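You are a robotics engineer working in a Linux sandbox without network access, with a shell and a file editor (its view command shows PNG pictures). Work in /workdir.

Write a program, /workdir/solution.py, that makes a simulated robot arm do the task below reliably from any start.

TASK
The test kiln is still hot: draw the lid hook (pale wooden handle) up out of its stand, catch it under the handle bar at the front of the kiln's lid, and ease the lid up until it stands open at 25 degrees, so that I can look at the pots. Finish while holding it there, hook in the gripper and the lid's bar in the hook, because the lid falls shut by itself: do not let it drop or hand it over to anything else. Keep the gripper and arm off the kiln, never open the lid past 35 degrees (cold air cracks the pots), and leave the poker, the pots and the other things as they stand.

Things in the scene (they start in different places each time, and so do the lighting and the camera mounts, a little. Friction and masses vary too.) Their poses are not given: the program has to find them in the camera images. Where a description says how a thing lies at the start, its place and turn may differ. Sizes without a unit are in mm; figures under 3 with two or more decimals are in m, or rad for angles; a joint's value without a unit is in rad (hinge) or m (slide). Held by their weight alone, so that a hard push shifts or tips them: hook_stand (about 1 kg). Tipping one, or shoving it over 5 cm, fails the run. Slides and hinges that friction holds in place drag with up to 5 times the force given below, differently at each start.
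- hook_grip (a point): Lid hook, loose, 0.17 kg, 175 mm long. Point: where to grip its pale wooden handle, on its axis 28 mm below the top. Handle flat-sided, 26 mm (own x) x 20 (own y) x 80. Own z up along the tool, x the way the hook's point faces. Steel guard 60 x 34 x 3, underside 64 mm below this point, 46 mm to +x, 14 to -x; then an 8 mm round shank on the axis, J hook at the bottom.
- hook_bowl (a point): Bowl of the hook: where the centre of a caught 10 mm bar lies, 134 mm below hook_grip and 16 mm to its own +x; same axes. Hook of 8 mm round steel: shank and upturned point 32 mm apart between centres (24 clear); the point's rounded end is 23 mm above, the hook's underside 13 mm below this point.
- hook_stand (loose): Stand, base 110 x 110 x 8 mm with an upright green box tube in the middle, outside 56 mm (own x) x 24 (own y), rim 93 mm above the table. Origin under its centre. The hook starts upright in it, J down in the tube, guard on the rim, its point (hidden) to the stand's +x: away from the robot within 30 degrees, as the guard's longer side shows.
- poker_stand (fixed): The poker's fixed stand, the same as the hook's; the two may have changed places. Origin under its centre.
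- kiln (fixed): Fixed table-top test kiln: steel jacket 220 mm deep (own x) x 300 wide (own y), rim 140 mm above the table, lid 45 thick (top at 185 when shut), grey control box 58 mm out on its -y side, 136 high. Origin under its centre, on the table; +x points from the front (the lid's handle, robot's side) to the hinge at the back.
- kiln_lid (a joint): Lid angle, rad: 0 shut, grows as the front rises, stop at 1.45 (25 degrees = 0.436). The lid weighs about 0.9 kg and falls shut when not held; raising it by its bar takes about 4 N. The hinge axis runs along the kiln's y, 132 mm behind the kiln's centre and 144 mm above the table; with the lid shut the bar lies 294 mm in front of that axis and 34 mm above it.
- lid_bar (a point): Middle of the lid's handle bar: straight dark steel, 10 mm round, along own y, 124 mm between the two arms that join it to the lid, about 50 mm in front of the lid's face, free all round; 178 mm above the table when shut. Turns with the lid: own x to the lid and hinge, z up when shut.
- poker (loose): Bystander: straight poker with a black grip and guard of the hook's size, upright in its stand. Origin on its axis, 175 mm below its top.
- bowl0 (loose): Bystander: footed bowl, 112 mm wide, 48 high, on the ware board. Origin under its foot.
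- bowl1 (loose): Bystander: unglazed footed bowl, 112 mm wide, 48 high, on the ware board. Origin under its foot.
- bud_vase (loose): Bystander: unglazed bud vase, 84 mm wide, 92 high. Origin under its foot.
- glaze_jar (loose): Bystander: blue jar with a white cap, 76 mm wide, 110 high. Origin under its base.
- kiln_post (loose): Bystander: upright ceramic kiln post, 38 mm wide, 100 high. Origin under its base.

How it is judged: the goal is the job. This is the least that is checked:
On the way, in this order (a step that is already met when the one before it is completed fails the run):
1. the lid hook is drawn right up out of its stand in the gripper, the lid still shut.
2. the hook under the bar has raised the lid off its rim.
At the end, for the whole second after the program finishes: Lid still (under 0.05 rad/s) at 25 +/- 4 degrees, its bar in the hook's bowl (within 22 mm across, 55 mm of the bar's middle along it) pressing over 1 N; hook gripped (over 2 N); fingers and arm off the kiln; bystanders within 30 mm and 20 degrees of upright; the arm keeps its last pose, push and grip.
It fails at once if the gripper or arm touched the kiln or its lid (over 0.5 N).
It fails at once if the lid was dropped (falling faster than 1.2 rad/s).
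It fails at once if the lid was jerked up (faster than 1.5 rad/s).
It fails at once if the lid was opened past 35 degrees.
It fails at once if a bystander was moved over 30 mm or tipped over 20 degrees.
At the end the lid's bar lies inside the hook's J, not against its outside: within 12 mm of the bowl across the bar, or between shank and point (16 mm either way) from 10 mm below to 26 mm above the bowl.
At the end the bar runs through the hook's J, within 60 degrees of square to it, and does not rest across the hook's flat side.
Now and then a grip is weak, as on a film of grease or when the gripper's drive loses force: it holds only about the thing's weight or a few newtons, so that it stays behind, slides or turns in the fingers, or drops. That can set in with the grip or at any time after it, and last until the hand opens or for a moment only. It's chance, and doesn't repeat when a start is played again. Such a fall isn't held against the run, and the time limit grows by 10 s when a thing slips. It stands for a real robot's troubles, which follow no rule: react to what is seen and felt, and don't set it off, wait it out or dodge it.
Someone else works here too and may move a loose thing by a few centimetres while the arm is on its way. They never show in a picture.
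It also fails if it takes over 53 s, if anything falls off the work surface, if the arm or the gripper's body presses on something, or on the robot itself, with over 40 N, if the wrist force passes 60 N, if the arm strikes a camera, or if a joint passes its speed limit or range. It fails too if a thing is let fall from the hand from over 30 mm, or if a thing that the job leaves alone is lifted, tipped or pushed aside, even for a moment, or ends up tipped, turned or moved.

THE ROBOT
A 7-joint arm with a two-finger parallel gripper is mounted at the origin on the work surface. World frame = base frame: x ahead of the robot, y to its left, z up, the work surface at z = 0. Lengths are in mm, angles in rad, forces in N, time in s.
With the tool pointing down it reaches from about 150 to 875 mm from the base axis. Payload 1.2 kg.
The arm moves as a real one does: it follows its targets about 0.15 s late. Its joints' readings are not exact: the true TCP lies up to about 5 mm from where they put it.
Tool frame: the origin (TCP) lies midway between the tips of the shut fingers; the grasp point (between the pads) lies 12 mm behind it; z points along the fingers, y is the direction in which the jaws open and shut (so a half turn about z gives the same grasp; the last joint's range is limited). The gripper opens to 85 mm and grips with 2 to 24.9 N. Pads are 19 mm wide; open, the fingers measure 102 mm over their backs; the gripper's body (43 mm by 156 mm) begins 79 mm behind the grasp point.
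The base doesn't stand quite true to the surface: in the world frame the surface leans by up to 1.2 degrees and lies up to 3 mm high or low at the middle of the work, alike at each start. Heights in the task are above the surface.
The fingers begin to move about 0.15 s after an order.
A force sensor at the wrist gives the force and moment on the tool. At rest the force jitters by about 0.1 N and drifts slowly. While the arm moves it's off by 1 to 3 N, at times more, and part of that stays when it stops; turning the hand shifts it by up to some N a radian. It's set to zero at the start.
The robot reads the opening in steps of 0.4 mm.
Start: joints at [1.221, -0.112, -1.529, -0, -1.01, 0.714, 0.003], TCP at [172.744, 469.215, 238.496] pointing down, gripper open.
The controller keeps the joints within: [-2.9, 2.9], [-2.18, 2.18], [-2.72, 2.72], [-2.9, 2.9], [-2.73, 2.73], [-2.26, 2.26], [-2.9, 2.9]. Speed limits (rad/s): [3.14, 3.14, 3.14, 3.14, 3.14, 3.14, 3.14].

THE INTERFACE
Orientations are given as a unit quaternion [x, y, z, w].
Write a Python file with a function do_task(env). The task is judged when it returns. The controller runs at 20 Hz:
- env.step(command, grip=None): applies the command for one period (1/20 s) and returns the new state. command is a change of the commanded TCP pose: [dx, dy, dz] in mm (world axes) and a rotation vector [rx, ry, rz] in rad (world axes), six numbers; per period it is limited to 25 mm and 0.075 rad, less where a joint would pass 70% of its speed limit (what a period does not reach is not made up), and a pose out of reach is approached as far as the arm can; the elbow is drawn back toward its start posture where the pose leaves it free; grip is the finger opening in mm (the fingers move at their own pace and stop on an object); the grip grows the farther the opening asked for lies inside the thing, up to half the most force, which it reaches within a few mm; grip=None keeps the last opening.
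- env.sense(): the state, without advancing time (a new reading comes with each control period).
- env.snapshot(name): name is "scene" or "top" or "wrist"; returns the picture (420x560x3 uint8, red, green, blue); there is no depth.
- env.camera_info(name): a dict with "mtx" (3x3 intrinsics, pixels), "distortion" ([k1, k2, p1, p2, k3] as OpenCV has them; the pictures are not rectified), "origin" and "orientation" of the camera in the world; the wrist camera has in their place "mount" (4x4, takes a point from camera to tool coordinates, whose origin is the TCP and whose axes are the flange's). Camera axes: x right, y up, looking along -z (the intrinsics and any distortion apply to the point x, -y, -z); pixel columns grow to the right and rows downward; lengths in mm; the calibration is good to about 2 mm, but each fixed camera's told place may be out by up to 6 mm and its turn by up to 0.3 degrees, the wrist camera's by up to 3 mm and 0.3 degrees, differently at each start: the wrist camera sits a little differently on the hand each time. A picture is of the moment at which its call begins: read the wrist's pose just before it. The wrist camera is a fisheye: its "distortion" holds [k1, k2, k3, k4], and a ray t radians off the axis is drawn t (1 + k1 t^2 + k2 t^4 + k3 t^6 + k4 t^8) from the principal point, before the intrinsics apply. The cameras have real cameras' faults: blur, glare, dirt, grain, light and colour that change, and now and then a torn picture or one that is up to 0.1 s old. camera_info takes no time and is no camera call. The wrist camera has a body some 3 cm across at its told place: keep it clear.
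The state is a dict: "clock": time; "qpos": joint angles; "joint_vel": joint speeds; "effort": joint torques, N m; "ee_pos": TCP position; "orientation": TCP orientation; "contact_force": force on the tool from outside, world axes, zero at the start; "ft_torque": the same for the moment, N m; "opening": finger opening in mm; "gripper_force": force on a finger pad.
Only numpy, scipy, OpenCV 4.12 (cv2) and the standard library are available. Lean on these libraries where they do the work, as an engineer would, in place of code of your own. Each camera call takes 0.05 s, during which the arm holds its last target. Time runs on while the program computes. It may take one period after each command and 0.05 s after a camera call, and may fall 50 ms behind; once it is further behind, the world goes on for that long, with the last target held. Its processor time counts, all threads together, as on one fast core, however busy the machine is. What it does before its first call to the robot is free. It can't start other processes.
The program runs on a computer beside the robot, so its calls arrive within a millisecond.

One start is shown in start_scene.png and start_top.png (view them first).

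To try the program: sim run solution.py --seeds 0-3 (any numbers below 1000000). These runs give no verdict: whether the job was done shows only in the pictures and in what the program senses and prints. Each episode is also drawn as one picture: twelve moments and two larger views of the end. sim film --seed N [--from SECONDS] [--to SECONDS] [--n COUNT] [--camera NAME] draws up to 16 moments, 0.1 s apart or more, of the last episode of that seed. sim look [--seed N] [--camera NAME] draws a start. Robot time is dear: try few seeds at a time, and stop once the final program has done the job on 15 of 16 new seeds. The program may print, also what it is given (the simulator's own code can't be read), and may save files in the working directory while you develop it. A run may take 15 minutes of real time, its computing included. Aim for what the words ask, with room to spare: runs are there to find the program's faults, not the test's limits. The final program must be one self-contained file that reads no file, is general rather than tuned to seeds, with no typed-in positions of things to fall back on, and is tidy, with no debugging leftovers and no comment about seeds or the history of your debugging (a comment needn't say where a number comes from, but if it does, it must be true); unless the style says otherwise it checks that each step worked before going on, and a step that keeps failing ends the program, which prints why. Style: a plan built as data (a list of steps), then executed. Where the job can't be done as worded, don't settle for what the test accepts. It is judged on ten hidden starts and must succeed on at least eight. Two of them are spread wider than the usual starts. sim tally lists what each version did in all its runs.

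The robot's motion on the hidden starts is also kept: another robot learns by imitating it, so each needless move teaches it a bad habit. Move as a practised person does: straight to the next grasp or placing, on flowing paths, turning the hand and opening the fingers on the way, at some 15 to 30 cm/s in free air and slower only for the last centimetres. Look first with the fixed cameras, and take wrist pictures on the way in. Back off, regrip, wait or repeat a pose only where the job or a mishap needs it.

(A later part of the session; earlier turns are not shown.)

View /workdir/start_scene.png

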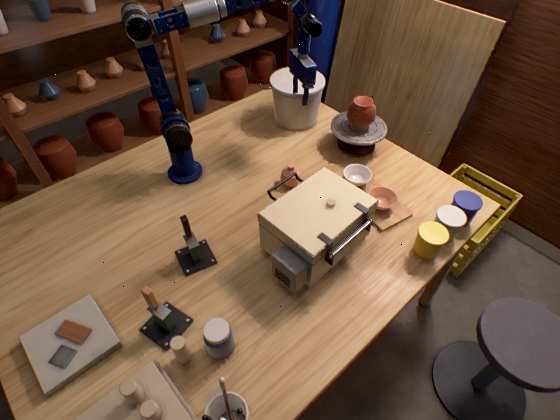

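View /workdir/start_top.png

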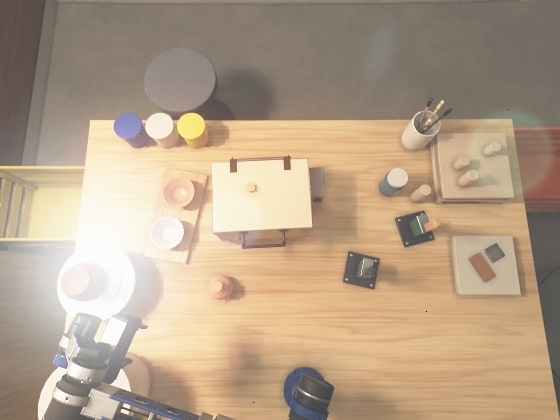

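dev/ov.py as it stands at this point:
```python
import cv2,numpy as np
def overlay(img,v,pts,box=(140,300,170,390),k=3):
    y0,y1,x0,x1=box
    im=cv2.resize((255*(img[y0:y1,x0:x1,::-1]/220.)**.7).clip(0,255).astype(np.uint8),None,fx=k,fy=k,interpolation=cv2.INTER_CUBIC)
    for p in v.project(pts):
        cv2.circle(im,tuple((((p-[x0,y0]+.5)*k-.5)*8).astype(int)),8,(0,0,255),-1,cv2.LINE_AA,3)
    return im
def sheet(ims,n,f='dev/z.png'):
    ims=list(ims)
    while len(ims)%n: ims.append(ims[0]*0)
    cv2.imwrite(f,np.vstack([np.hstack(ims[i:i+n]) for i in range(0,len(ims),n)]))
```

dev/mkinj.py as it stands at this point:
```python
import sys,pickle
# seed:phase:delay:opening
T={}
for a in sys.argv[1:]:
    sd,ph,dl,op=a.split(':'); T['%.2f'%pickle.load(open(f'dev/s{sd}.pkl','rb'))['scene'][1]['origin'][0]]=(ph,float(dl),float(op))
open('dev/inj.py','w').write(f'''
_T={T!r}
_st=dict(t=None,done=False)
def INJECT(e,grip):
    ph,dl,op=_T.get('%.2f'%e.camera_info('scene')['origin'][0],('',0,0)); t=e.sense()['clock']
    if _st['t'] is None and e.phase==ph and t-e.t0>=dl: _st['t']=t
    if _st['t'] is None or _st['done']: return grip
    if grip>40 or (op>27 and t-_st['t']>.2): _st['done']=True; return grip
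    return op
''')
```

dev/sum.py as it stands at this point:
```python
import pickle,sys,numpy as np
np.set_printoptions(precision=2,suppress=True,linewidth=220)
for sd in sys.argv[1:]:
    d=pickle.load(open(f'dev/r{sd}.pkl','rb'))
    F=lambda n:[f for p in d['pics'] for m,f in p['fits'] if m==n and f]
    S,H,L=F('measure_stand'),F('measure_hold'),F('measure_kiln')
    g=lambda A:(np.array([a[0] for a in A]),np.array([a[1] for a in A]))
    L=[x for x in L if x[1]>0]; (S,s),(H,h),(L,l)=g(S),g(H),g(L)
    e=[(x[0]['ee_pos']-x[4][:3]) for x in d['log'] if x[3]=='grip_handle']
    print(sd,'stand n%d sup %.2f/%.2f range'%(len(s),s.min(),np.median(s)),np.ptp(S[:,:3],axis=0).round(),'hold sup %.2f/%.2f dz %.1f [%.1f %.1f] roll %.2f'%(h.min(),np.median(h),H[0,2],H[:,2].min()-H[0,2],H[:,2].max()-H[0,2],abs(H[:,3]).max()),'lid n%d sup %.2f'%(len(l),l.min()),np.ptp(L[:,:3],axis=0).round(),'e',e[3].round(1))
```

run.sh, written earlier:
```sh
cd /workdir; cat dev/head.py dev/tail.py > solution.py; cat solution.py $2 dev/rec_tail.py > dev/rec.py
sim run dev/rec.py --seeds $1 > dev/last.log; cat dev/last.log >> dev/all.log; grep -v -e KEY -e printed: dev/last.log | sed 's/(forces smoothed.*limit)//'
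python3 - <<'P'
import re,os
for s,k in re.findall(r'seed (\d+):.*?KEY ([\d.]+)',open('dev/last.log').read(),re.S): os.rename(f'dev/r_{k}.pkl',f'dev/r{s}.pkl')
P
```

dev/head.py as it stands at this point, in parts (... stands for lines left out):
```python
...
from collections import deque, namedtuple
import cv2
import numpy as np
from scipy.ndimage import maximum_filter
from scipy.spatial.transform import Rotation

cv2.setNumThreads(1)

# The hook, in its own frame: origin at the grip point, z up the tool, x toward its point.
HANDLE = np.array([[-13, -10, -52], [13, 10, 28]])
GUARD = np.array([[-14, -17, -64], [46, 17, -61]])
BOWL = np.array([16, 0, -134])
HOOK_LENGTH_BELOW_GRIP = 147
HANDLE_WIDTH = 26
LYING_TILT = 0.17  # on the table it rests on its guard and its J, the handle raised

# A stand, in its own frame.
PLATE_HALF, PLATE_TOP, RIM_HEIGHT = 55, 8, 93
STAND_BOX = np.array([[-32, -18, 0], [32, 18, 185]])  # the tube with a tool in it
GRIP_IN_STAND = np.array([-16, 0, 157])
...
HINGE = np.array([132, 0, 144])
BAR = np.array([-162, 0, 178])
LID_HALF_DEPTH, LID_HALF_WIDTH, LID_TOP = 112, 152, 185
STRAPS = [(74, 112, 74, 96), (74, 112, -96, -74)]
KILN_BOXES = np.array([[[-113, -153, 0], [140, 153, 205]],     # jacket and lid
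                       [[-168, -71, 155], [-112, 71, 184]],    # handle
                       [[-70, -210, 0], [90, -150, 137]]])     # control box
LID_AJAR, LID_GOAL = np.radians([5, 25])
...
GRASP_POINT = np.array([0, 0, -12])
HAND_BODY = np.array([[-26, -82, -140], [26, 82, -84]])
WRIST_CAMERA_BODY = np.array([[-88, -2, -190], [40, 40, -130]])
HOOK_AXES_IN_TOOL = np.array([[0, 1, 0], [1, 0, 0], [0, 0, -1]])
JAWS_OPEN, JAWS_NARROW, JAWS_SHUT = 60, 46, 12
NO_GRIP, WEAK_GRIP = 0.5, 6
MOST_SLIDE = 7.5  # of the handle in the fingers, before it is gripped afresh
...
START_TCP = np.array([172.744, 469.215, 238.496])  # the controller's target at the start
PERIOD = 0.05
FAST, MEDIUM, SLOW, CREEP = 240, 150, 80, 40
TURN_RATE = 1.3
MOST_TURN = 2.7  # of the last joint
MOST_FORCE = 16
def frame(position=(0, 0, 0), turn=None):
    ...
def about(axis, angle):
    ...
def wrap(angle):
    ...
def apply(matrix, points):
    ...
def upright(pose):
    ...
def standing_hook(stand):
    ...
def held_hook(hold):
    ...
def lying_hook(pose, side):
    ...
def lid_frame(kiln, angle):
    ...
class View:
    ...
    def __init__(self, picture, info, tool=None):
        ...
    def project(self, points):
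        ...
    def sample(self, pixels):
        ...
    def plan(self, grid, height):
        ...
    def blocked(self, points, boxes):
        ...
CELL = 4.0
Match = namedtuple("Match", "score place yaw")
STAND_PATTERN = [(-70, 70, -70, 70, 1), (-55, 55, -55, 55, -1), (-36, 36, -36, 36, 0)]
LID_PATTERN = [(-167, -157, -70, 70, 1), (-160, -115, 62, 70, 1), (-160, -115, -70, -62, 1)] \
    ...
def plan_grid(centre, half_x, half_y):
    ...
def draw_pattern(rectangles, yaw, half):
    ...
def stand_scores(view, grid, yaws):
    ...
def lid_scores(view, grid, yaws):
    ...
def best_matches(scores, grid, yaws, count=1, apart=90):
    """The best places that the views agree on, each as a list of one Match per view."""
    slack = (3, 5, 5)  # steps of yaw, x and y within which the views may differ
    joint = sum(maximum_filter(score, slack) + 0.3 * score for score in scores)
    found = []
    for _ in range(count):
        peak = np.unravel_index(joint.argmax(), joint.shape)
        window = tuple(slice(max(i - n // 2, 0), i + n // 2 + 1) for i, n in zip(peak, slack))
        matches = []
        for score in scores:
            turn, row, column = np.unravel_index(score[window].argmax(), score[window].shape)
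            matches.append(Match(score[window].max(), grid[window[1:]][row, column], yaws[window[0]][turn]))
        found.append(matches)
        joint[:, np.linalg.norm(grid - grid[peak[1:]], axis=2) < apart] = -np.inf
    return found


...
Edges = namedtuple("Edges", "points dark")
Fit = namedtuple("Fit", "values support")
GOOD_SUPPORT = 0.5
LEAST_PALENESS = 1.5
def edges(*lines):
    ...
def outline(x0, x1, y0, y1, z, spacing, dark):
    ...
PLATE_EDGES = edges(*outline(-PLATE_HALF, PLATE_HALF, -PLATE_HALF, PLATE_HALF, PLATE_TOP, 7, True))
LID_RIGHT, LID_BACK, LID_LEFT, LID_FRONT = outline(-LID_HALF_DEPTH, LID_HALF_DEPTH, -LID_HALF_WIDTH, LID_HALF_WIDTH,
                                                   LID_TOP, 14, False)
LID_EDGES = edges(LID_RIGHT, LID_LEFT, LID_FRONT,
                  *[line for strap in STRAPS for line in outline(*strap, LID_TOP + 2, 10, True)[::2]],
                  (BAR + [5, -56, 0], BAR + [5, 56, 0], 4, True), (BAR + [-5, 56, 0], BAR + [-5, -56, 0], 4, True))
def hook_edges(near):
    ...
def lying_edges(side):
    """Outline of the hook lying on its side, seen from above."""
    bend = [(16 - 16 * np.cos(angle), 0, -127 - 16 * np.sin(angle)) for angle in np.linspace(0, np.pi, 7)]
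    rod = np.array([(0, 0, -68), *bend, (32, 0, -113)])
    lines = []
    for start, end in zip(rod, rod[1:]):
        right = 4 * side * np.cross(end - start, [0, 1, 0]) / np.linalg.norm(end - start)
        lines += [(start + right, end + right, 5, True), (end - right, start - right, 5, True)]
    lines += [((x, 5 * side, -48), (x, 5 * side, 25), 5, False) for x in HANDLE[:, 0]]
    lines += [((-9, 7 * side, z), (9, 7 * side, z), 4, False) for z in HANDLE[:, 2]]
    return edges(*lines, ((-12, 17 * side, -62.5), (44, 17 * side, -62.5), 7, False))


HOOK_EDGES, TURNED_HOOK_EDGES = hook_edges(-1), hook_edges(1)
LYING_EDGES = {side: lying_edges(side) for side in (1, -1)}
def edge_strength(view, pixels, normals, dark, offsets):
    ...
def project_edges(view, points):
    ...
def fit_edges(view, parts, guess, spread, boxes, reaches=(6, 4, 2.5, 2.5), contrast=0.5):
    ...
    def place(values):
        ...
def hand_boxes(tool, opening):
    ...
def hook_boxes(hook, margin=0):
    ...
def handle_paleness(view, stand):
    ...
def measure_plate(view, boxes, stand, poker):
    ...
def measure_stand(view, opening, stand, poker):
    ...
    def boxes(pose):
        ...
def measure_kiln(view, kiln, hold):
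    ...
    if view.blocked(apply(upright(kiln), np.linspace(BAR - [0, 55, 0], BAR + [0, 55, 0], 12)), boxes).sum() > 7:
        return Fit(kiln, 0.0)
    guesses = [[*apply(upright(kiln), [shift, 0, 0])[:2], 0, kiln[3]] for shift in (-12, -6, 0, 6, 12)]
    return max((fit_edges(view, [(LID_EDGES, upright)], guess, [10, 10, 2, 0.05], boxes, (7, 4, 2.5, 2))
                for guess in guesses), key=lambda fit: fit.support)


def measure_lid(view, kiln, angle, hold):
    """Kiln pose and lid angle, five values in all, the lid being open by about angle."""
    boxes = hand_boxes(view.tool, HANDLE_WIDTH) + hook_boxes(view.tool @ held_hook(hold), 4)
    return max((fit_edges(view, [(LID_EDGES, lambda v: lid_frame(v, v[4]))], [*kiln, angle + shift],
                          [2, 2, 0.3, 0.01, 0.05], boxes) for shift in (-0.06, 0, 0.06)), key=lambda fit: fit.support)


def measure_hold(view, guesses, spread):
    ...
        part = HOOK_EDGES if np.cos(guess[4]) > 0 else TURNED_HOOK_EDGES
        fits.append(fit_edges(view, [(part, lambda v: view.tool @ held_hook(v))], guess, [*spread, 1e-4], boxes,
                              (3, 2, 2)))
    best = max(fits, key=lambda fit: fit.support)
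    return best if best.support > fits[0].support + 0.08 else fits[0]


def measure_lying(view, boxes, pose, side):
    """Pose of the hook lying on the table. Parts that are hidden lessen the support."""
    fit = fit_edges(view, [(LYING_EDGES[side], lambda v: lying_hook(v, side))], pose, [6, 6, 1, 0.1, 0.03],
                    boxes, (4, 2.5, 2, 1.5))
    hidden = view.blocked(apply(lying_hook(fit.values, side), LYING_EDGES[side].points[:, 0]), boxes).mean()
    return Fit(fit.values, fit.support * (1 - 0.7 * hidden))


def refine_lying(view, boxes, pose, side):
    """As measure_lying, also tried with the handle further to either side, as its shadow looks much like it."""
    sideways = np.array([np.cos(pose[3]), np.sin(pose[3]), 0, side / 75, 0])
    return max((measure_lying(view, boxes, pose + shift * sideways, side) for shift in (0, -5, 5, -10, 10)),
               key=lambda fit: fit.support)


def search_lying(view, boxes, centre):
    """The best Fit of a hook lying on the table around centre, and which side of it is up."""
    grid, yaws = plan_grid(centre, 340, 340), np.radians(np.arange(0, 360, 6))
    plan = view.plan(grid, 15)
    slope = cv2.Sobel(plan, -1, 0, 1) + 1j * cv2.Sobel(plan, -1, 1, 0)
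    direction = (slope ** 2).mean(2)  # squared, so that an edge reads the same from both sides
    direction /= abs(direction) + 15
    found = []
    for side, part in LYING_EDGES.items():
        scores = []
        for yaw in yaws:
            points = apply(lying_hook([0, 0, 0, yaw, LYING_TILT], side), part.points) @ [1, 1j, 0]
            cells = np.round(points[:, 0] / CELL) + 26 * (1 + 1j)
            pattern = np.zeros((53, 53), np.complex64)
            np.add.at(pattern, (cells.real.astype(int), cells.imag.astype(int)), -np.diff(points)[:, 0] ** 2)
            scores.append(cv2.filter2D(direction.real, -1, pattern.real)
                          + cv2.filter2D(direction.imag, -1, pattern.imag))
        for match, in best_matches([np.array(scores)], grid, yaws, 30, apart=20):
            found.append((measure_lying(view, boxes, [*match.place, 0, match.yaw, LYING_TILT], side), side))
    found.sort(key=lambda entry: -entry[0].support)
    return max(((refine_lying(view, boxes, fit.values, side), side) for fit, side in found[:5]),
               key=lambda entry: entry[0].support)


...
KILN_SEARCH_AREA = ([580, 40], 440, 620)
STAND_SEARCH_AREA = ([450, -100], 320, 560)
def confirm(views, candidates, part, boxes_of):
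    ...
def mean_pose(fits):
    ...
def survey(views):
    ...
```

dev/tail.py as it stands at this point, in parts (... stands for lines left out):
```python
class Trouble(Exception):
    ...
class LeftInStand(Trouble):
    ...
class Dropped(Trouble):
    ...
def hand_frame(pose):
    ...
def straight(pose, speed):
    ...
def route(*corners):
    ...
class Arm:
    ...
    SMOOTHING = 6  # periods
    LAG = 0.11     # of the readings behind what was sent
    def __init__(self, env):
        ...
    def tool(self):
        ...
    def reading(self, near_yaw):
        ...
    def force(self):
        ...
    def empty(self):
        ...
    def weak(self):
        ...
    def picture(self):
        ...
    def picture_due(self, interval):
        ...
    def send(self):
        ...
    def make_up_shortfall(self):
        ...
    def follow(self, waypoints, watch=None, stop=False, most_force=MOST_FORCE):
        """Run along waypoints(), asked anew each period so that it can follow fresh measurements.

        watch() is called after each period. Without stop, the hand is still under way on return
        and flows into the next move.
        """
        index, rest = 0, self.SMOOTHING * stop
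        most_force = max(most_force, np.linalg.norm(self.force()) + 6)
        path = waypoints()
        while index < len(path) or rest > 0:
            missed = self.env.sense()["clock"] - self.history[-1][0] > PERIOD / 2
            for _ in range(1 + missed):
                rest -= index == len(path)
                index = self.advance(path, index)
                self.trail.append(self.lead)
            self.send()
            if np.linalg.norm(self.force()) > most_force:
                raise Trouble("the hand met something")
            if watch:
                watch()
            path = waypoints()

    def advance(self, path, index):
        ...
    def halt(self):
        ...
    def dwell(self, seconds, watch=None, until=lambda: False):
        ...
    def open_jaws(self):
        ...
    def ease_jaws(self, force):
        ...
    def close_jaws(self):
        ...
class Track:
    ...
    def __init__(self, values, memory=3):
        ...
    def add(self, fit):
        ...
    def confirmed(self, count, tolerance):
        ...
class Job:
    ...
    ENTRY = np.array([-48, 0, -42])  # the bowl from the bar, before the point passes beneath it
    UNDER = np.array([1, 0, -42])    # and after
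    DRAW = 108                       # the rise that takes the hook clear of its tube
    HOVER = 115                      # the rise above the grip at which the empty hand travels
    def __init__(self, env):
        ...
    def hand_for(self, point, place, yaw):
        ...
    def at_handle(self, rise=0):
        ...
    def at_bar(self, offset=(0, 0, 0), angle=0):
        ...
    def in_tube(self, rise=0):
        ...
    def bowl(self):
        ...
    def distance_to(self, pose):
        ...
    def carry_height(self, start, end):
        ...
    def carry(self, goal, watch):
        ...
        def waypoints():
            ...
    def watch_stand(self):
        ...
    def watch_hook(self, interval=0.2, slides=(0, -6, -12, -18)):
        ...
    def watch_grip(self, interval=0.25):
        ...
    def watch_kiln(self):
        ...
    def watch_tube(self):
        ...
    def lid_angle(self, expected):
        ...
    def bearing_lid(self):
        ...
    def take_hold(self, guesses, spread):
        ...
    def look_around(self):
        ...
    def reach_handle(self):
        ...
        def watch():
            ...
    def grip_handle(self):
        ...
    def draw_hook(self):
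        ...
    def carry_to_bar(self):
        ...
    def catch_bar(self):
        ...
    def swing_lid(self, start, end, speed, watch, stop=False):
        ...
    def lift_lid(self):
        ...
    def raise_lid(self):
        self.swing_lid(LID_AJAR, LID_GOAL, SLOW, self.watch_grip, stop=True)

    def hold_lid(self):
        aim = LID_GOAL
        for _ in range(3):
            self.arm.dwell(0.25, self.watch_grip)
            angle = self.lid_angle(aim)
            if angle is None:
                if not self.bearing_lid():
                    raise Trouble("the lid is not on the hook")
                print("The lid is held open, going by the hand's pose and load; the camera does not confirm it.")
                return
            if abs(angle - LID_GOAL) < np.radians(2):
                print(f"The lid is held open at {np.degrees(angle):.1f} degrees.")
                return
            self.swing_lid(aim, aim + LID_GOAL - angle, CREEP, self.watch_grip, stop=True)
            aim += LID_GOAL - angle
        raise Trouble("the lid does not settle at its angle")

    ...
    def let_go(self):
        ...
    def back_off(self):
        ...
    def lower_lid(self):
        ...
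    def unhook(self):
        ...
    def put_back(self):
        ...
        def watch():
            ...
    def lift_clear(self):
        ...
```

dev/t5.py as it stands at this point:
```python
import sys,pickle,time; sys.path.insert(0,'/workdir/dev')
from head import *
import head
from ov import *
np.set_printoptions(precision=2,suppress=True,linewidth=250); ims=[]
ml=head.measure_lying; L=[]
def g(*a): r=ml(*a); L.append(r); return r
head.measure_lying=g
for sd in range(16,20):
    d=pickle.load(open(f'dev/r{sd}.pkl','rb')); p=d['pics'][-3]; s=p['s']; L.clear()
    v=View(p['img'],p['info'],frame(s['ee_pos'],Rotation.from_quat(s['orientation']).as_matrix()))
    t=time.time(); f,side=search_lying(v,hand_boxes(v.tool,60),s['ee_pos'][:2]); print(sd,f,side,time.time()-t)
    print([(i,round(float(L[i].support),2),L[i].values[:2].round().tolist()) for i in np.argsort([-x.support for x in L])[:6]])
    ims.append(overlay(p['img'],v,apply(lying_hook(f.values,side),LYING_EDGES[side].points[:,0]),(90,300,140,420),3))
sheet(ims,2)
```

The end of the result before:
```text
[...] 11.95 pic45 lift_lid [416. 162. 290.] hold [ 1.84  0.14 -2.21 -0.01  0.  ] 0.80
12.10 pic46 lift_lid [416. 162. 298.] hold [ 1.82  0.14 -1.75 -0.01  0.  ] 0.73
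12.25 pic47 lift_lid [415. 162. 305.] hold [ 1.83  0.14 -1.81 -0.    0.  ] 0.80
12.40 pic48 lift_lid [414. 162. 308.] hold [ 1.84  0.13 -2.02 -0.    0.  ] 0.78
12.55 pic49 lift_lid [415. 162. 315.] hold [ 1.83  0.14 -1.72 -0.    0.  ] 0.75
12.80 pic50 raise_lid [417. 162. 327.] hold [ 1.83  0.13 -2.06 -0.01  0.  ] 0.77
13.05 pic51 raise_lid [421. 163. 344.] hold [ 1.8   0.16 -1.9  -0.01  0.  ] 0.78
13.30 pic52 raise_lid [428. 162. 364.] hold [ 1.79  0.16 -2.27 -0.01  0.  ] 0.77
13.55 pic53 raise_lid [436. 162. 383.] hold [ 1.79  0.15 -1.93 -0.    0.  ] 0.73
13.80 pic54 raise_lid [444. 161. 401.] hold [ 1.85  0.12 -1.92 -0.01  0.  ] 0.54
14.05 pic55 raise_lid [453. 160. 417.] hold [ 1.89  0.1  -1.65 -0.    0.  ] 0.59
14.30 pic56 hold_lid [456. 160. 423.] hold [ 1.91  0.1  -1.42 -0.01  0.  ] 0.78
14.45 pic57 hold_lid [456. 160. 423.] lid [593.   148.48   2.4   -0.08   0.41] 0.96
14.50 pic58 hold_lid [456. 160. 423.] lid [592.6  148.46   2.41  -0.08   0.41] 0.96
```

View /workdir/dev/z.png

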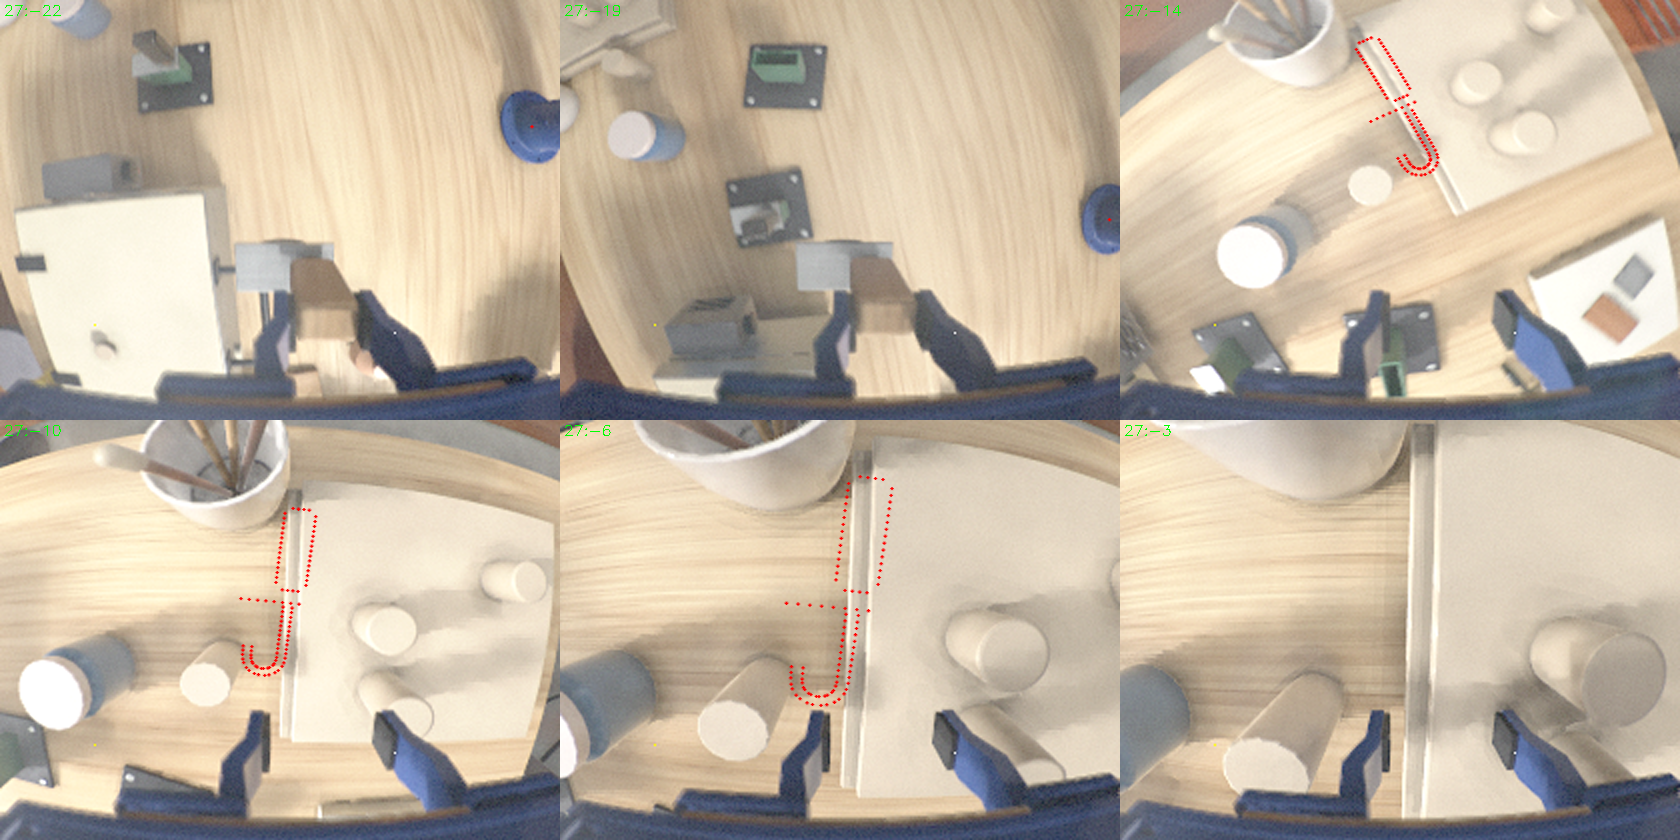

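```bash
cd /workdir; python3 - <<'E'
def rep(a,b):
    global s
    assert a in s,a
    s=s.replace(a,b)
s=open('dev/head.py').read()
rep('''    bend = [(16 - 16 * np.cos(angle), 0, -127 - 16 * np.sin(angle)) for angle in np.linspace(0, np.pi, 7)]
    rod = np.array([(0, 0, -68), *bend, (32, 0, -113)])
''','')
rep("zip(rod, rod[1:])","zip(ROD, ROD[1:])")
rep("HOOK_LENGTH_BELOW_GRIP = ",'''BEND = [(16 - 16 * np.cos(angle), 0, -127 - 16 * np.sin(angle)) for angle in np.linspace(0, np.pi, 7)]
ROD = np.array([(0, 0, -68), *BEND, (32, 0, -113)])  # centre line of shank and J
HOOK_LENGTH_BELOW_GRIP = ''')
a=s.index('def measure_lying'); b=s.index('def refine_lying')
s=s[:a]+'''def rod_darkness(view, hook):
    """The share by which most of the lying hook's J is darker than the table on both sides of it."""
    centres, along = (ROD[1:] + ROD[:-1]) / 2, np.diff(ROD, axis=0)
    across = np.cross(along, [0, 1, 0]) / np.linalg.norm(along, axis=1, keepdims=True)
    points = centres[:, None] + across[:, None] * np.array([-9, 9, -2, 0, 2])[:, None]
    shade = view.sample(view.project(apply(hook, points))).mean(2)
    return np.percentile(1 - shade[:, 2:].min(1) / shade[:, :2].min(1), 35)


def measure_lying(view, boxes, pose, side):
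    """Pose of the hook lying on the table. Hidden parts, or a J that is not dark, lessen the support."""
    fit = fit_edges(view, [(LYING_EDGES[side], lambda v: lying_hook(v, side))], pose, [6, 6, 1, 0.1, 0.03],
                    boxes, (4, 2.5, 2, 1.5))
    hook = lying_hook(fit.values, side)
    hidden = view.blocked(apply(hook, LYING_EDGES[side].points[:, 0]), boxes).mean()
    return Fit(fit.values, fit.support * (1 - 0.7 * hidden) * np.clip(0.4 + 5 * rod_darkness(view, hook), 0.4, 1))


'''+s[b:]
rep('''    found = []
    for side, part''','''    too_far = np.linalg.norm(grid - centre, axis=2) > 250
    found = []
    for side, part''')
rep("best_matches([np.array(scores)], grid, yaws, 30","best_matches([np.where(too_far, 0, scores)], grid, yaws, 30")
open('dev/head.py','w').write(s)
s=open('dev/tail.py').read()
rep('''                raise Trouble("the hand met something")''','''                self.trail.extend([self.reading(self.sent[3])] * self.SMOOTHING)
                raise Trouble("the hand met something")''')
open('dev/tail.py','w').write(s)
E
cat > dev/t5.py <<'E'
import sys,pickle,time; sys.path.insert(0,'/workdir/dev')
from head import *
import head
from ov import *
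np.set_printoptions(precision=2,suppress=True,linewidth=250); ims=[]
ml=head.measure_lying; L=[]
def g(*a): r=ml(*a); L.append(r); return r
head.measure_lying=g
for sd in (16,18,27):
  d=pickle.load(open(f'dev/r{sd}.pkl','rb')); P=[p for p in d['pics'] if any(n=='measure_lying' for n,f in p['fits'])]
  for p in [P[0],P[1],P[3],P[6]]:
    s=p['s']; L.clear()
    v=View(p['img'],p['info'],frame(s['ee_pos'],Rotation.from_quat(s['orientation']).as_matrix()))
    f,side=search_lying(v,hand_boxes(v.tool,s['opening'])+[(upright(d['kiln']),b) for b in KILN_BOXES],s['ee_pos'][:2])
    print(sd,f,side,'dark %.2f'%rod_darkness(v,lying_hook(f.values,side)),'rival %.2f'%max(x.support for x in L if np.linalg.norm((x.values-f.values)[:2])>40))
    ims.append(overlay(p['img'],v,apply(lying_hook(f.values,side),LYING_EDGES[side].points[:,0]),(60,310,110,450),1.25))
sheet(ims,4)
E
cat > dev/ang.py <<'E'
import sys,pickle; sys.path.insert(0,'/workdir/dev')
from head import *
E_=edges(LID_RIGHT,LID_BACK,LID_LEFT,LID_FRONT,*[l for st in STRAPS for l in outline(*st,LID_TOP+2,10,True)[::2]])
for sd in sys.argv[1:]:
    d=pickle.load(open(f'dev/r{sd}.pkl','rb')); P=d['pics']; a=View(P[4]['img'],P[4]['info']); b=View(P[-2]['img'],P[-2]['info'])
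    k=max((fit_edges(a,[(E_,upright)],d['kiln']+[x,y,0,0],[10,10,1,.05],[]) for x in(-8,0,8) for y in(-8,0,8)),key=lambda f:f.support)
    f=max((fit_edges(b,[(E_,lambda v:lid_frame(k.values,v[0]))],[t],[.1],[]) for t in np.radians(np.arange(0,36,2.))),key=lambda f:f.support)
    print(sd,'scene camera %.1f (%.2f)'%(np.degrees(f.values[0]),f.support),'wrist',[round(np.degrees(f[0][4]),1).item() for p in P for n,f in p['fits'] if n=='measure_lid'][-2:])
E
python3 dev/t5.py; python3 dev/ang.py 4 5 6 10 15 16 18 20 22 24 25 26
```

View /workdir/dev/z.png

```text
16 Fit(values=array([316.71, -69.61,   0.02,   4.58,   0.16]), support=np.float64(0.9076183438301086)) 1 dark 0.22 rival 0.54
16 Fit(values=array([306.08, -72.15,  -0.13,   4.68,   0.17]), support=np.float64(0.7492997646331787)) 1 dark 0.18 rival 0.33
16 Fit(values=array([313.76, -71.68,  -0.06,   4.58,   0.19]), support=np.float64(0.797580897808075)) 1 dark 0.20 rival 0.53
16 Fit(values=array([314.49, -71.34,   0.3 ,   4.58,   0.17]), support=np.float64(0.7217308878898621)) 1 dark 0.19 rival 0.41
18 Fit(values=array([426.64, 340.1 ,  -0.02,   6.23,   0.19]), support=np.float64(0.7011115550994873)) -1 dark 0.20 rival 0.41
18 Fit(values=array([425.85, 339.85,   0.06,  -0.06,   0.17]), support=np.float64(0.6970504522323608)) -1 dark 0.19 rival 0.42
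18 Fit(values=array([425.1 , 338.89,  -0.03,  -0.05,   0.18]), support=np.float64(0.7325478196144104)) -1 dark 0.23 rival 0.21
18 Fit(values=array([424.85, 338.86,  -0.03,  -0.06,   0.17]), support=np.float64(0.7411633133888245)) -1 dark 0.29 rival 0.39
27 Fit(values=array([ 309.36, -475.33,   -0.04,    1.84,    0.16]), support=np.float64(0.24243807518551286)) 1 dark 0.01 rival 0.24
27 Fit(values=array([ 684.72, -486.17,    0.04,    1.56,    0.16]), support=np.float64(0.1951009541019939)) 1 dark -0.01 rival 0.16
27 Fit(values=array([ 909.22, -429.39,   -0.03,    4.73,    0.15]), support=np.float64(0.18445232189375638)) 1 dark -0.01 rival 0.16
27 Fit(values=array([ 908.54, -348.8 ,    0.01,    5.73,    0.16]), support=np.float64(0.19964759207935323)) -1 dark 0.01 rival 0.19
4 scene camera 25.8 (0.86) wrist [25.7, 25.8]
5 scene camera 25.2 (0.81) wrist [25.8, 25.9]
6 scene camera 25.7 (0.74) wrist [25.2, 25.3]
10 scene camera 25.9 (0.88) wrist [25.7, 25.7]
15 scene camera 24.7 (0.80) wrist [27.0, 26.8]
16 scene camera 23.8 (0.71) wrist [24.5, 24.5]
18 scene camera 24.0 (0.92) wrist [25.0, 25.0]
20 scene camera 23.0 (0.89) wrist [23.7, 23.7]
22 scene camera 24.7 (0.86) wrist [23.7, 23.8]
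24 scene camera 23.8 (0.88) wrist [24.4, 24.3]
25 scene camera 21.9 (0.82) wrist [23.5, 23.6]
26 scene camera 24.4 (0.90) wrist [24.5, 24.6]
```

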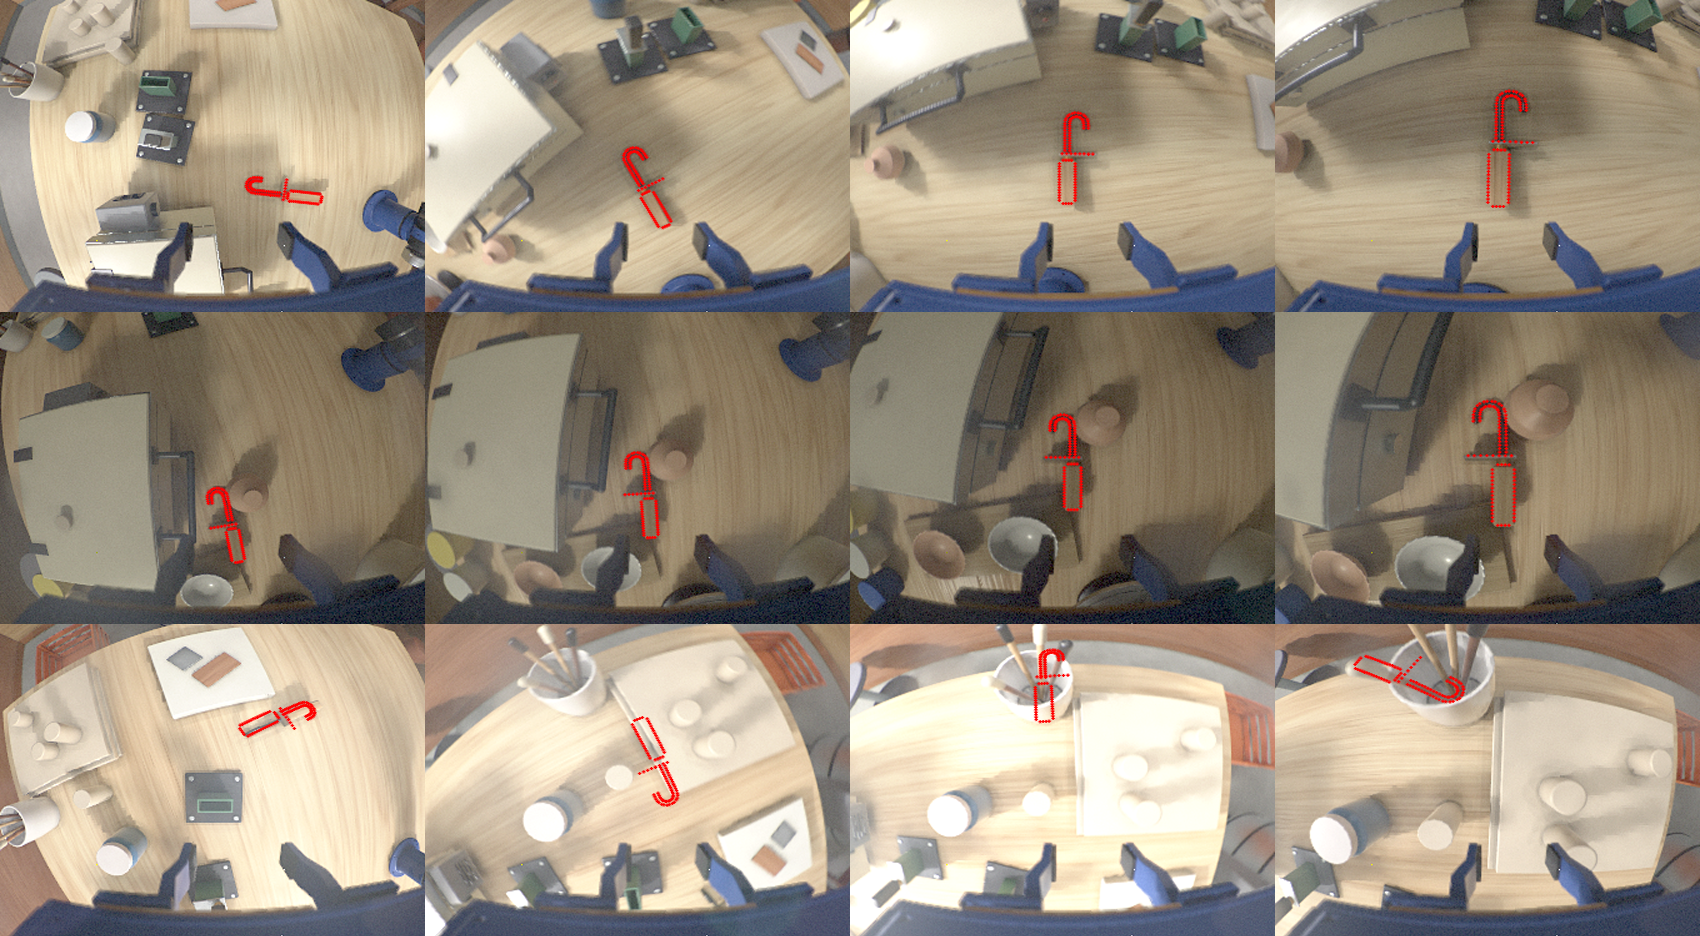

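```bash
cd /workdir; python3 - <<'E'
def rep(a,b):
    global s
    assert a in s,a
    s=s.replace(a,b)
s=open('dev/tail.py').read()
rep("self.swing_lid(LID_AJAR, LID_GOAL, SLOW","self.swing_lid(LID_AJAR, LID_GOAL + self.GIVE, SLOW")
rep("        aim = LID_GOAL\n","        aim = LID_GOAL + self.GIVE\n")
rep("angle = self.lid_angle(aim)","angle = self.lid_angle(LID_GOAL)")
rep("< np.radians(2):","< np.radians(1.6):")
rep("travels\n","travels\n    GIVE = np.radians(1)             # aimed beyond the goal, as the arm gives under the lid's weight\n")
open('dev/tail.py','w').write(s)
E
python3 dev/mkinj.py 28:carry_to_bar:1.3:31; bash dev/run.sh 28-32 dev/inj.py | grep -v drawn; python3 dev/sum.py 29 30 31 32; python3 dev/ang.py 28 29 30 31 32; python3 - <<'E'
import pickle,numpy as np,cv2
im=np.full((600,1400,3),255,np.uint8)
for k,sd in enumerate((29,30)):
    L=pickle.load(open(f'/workdir/dev/r{sd}.pkl','rb'))['log']; t=np.array([x[0]['clock'] for x in L]); p=np.array([x[0]['ee_pos'] for x in L])
    v=np.linalg.norm(np.diff(p,axis=0),axis=1)/np.diff(t)
    cv2.polylines(im,[np.c_[t[1:]*60,300*k+295-v*.9].astype(np.int32)],False,(200,0,0))
    cv2.polylines(im,[np.c_[1150-p[:,1]*.5,300*k+330-p[:,2]*.7].astype(np.int32)],False,(0,0,200))
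cv2.imwrite('/workdir/dev/z.png',im)
E
```

View /workdir/dev/z.png

```text
seed 28: ran (47.63 s, 7.58 s of it while the program computed)
  peaks : {'wrist_N': 7.16, 'joint_speed': 0.43}
    Could not carry the hook to the lid's bar: the hook slipped out of the fingers. Trying again.
    Could not find the fallen hook: it is not seen lying on the table. Trying again.
    Could not find the fallen hook: it is not seen lying on the table. Trying again.
    Could not find the fallen hook: it is not seen lying on the table. Trying again.
    The lid is held open at 26.0 degrees.
    stand - survey: [(4.6, [7, -15])]
    reach_handle@0.0 grip_handle@5.5 draw_hook@6.0 carry_to_bar@6.9 find_fallen@8.7 back_off@13.9 find_fallen@14.9 back_off@20.2 find_fallen@21.1 back_off@26.7 find_fallen@27.6 reach_fallen@30.7 grip_fallen@35.1 hang_hook@35.5 carry_to_bar@40.0 catch_bar@42.0 lift_lid@43.2 raise_lid@44.0 hold_lid@45.7
    end t=46.1 F [-0.8  1.1 -6. ] grip 25.9 12.5 hold [ 0.65  3.86 -6.53 -0.18  3.14] first [ 0.67  3.89 -3.02 -0.22  3.14]
seed 29: ran (14.36 s, 0.51 s of it while the program computed)
  peaks : {'wrist_N': 6.57, 'joint_speed': 0.29}
    The lid is held open at 24.8 degrees.
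    stand - survey: []
    reach_handle@0.0 grip_handle@5.3 draw_hook@5.8 carry_to_bar@6.7 catch_bar@8.8 lift_lid@10.0 raise_lid@10.8 hold_lid@12.5
    end t=12.9 F [-3.8 -1.9 -5.5] grip 25.9 12.5 hold [ 0.48  0.03 -0.94 -0.01 -0.  ] first [ 0.46  0.07 -1.23 -0.01  0.  ]
seed 30: ran (13.58 s, 0.58 s of it while the program computed)
  peaks : {'wrist_N': 6.39, 'joint_speed': 0.25}
    The lid is held open at 25.8 degrees.
    stand - survey: []
    reach_handle@0.0 grip_handle@4.8 draw_hook@5.4 carry_to_bar@6.3 catch_bar@7.8 lift_lid@9.1 raise_lid@9.9 hold_lid@11.7
    end t=12.1 F [-1.  -0.6 -5.4] grip 25.9 12.5 hold [ 0.76 -0.95 -3.07  0.04  0.  ] first [ 0.84 -0.95 -1.58  0.01  0.  ]
seed 31: ran (15.2 s, 0.55 s of it while the program computed)
  peaks : {'wrist_N': 6.19, 'joint_speed': 0.28}
    The lid is held open at 24.9 degrees.
    stand - survey: [(3.8, [-13, -16])]
    reach_handle@0.0 grip_handle@5.5 draw_hook@6.1 carry_to_bar@7.0 catch_bar@9.7 lift_lid@10.8 raise_lid@11.6 hold_lid@13.3
    end t=13.8 F [-1.9 -1.  -4.8] grip 25.9 12.4 hold [-1.63 -0.29 -2.55 -0.03 -0.  ] first [-1.52 -0.29 -1.44 -0.    0.  ]
seed 32: ran (14.61 s, 0.31 s of it while the program computed)
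  peaks : {'wrist_N': 6.34, 'joint_speed': 0.35}
    The lid is held open at 24.8 degrees.
    stand - survey: []
    reach_handle@0.0 grip_handle@4.9 draw_hook@5.4 carry_to_bar@6.3 catch_bar@9.1 lift_lid@10.2 raise_lid@11.0 hold_lid@12.8
    end t=13.2 F [-1.1  1.8 -4.8] grip 25.9 12.5 hold [ 0.98  0.09 -2.18 -0.01  0.  ] first [ 1.01  0.1  -1.82  0.   -0.  ]
5 run
29 stand n10 sup 0.70/0.78 range [1. 3. 5.] hold sup 0.55/0.73 dz -1.4 [-0.9 0.8] roll 0.02 lid n9 sup 0.81 [1. 1. 1.] e [ 0.6 -0.1  1.7]
30 stand n10 sup 0.67/0.83 range [ 5. 10.  4.] hold sup 0.66/0.74 dz -1.6 [-3.6 0.7] roll 0.05 lid n9 sup 0.74 [7. 2. 1.] e [ 0.8 -0.2  1.8]
31 stand n10 sup 0.76/0.84 range [ 8. 14.  4.] hold sup 0.48/0.61 dz -1.4 [-1.6 0.0] roll 0.04 lid n12 sup 0.90 [1. 1. 1.] e [ 0.5 -0.2  1.7]
32 stand n10 sup 0.68/0.78 range [2. 2. 4.] hold sup 0.60/0.75 dz -1.8 [-1.2 0.0] roll 0.03 lid n10 sup 0.85 [ 8. 11.  2.] e [ 0.2 -0.2  1.9]
28 scene camera 26.9 (0.86) wrist [26.0, 26.0]
29 scene camera 25.0 (0.83) wrist [24.7, 24.9]
30 scene camera 25.3 (0.85) wrist [25.8, 25.8]
31 scene camera 25.0 (0.93) wrist [24.9, 25.0]
32 scene camera 25.1 (0.90) wrist [24.7, 24.8]
```

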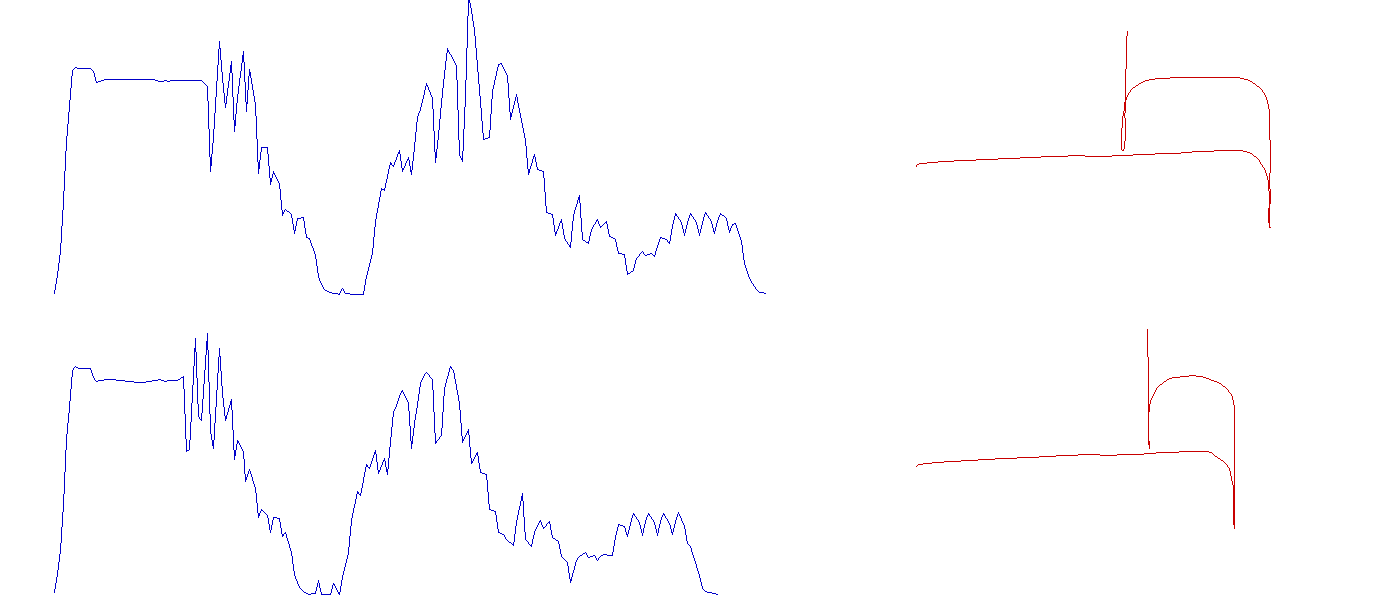

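```bash
cd /workdir; python3 - <<'E'
import pickle,cv2,numpy as np,sys
sys.path.insert(0,'dev'); from ov import sheet
d=pickle.load(open('dev/r28.pkl','rb')); ims=[]
for p in d['pics']:
    if p['phase']=='find_fallen':
        F=max((f for n,f in p['fits']),key=lambda f:f[1]); print(p['s']['ee_pos'].round(),F,p['img'] is None)
        if p['img'] is not None: ims.append(p['img'][...,::-1])
sheet(ims[:6] or [np.zeros((9,9,3),np.uint8)],3)
E
```

View /workdir/dev/z.png

```text
[441. -27. 353.] (array([ 3.56772436e+02,  3.50748156e+01, -1.03326686e-01,  4.51126724e+00,
        1.68021071e-01]), np.float64(0.34725039832360205)) False
[371.  96. 354.] (array([3.54946105e+02, 3.63596322e+01, 1.93796483e-02, 4.52450321e+00,
       1.72670593e-01]), np.float64(0.5757168903126626)) False
[334. -40. 354.] (array([ 3.56026283e+02,  3.47316075e+01, -9.25483046e-02,  4.51111584e+00,
        1.67972747e-01]), np.float64(0.48875301558300777)) False
[334. -39. 354.] (array([ 3.54737205e+02,  3.49482571e+01, -7.37718656e-02,  4.50553450e+00,
        1.47072451e-01]), np.float64(0.489540630221029)) False
[264.  83. 355.] (array([3.55029170e+02, 3.65146428e+01, 3.76892508e-02, 4.52579186e+00,
       1.67484593e-01]), np.float64(0.47369661001681607)) False
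[254. -59. 354.] (array([ 3.52717995e+02,  3.49494124e+01, -1.61297380e-01,  4.50904457e+00,
        1.69929640e-01]), np.float64(0.4223235567967831)) False
[254. -58. 355.] (array([ 3.55795011e+02,  3.44616430e+01, -2.34186033e-01,  4.51060609e+00,
        1.68688458e-01]), np.float64(0.3547574953459191)) False
[245.  86. 355.] (array([3.54431621e+02, 3.69842946e+01, 2.17182149e-03, 4.51951555e+00,
       1.49475883e-01]), np.float64(0.462615946419767)) False
[ 233. -114.  355.] (array([ 3.53330460e+02,  2.99883081e+01, -3.59855128e-02,  4.57993281e+00,
        1.64851414e-01]), np.float64(0.352381104624746)) False
[ 233. -114.  355.] (array([3.53300132e+02, 2.95606461e+01, 8.58615704e-02, 4.58584404e+00,
       1.61649055e-01]), np.float64(0.3644767848130371)) False
[259.  14. 355.] (array([3.53283777e+02, 3.57864044e+01, 6.78935062e-02, 4.51717288e+00,
       1.45607157e-01]), np.float64(0.5885339846507733)) False
```

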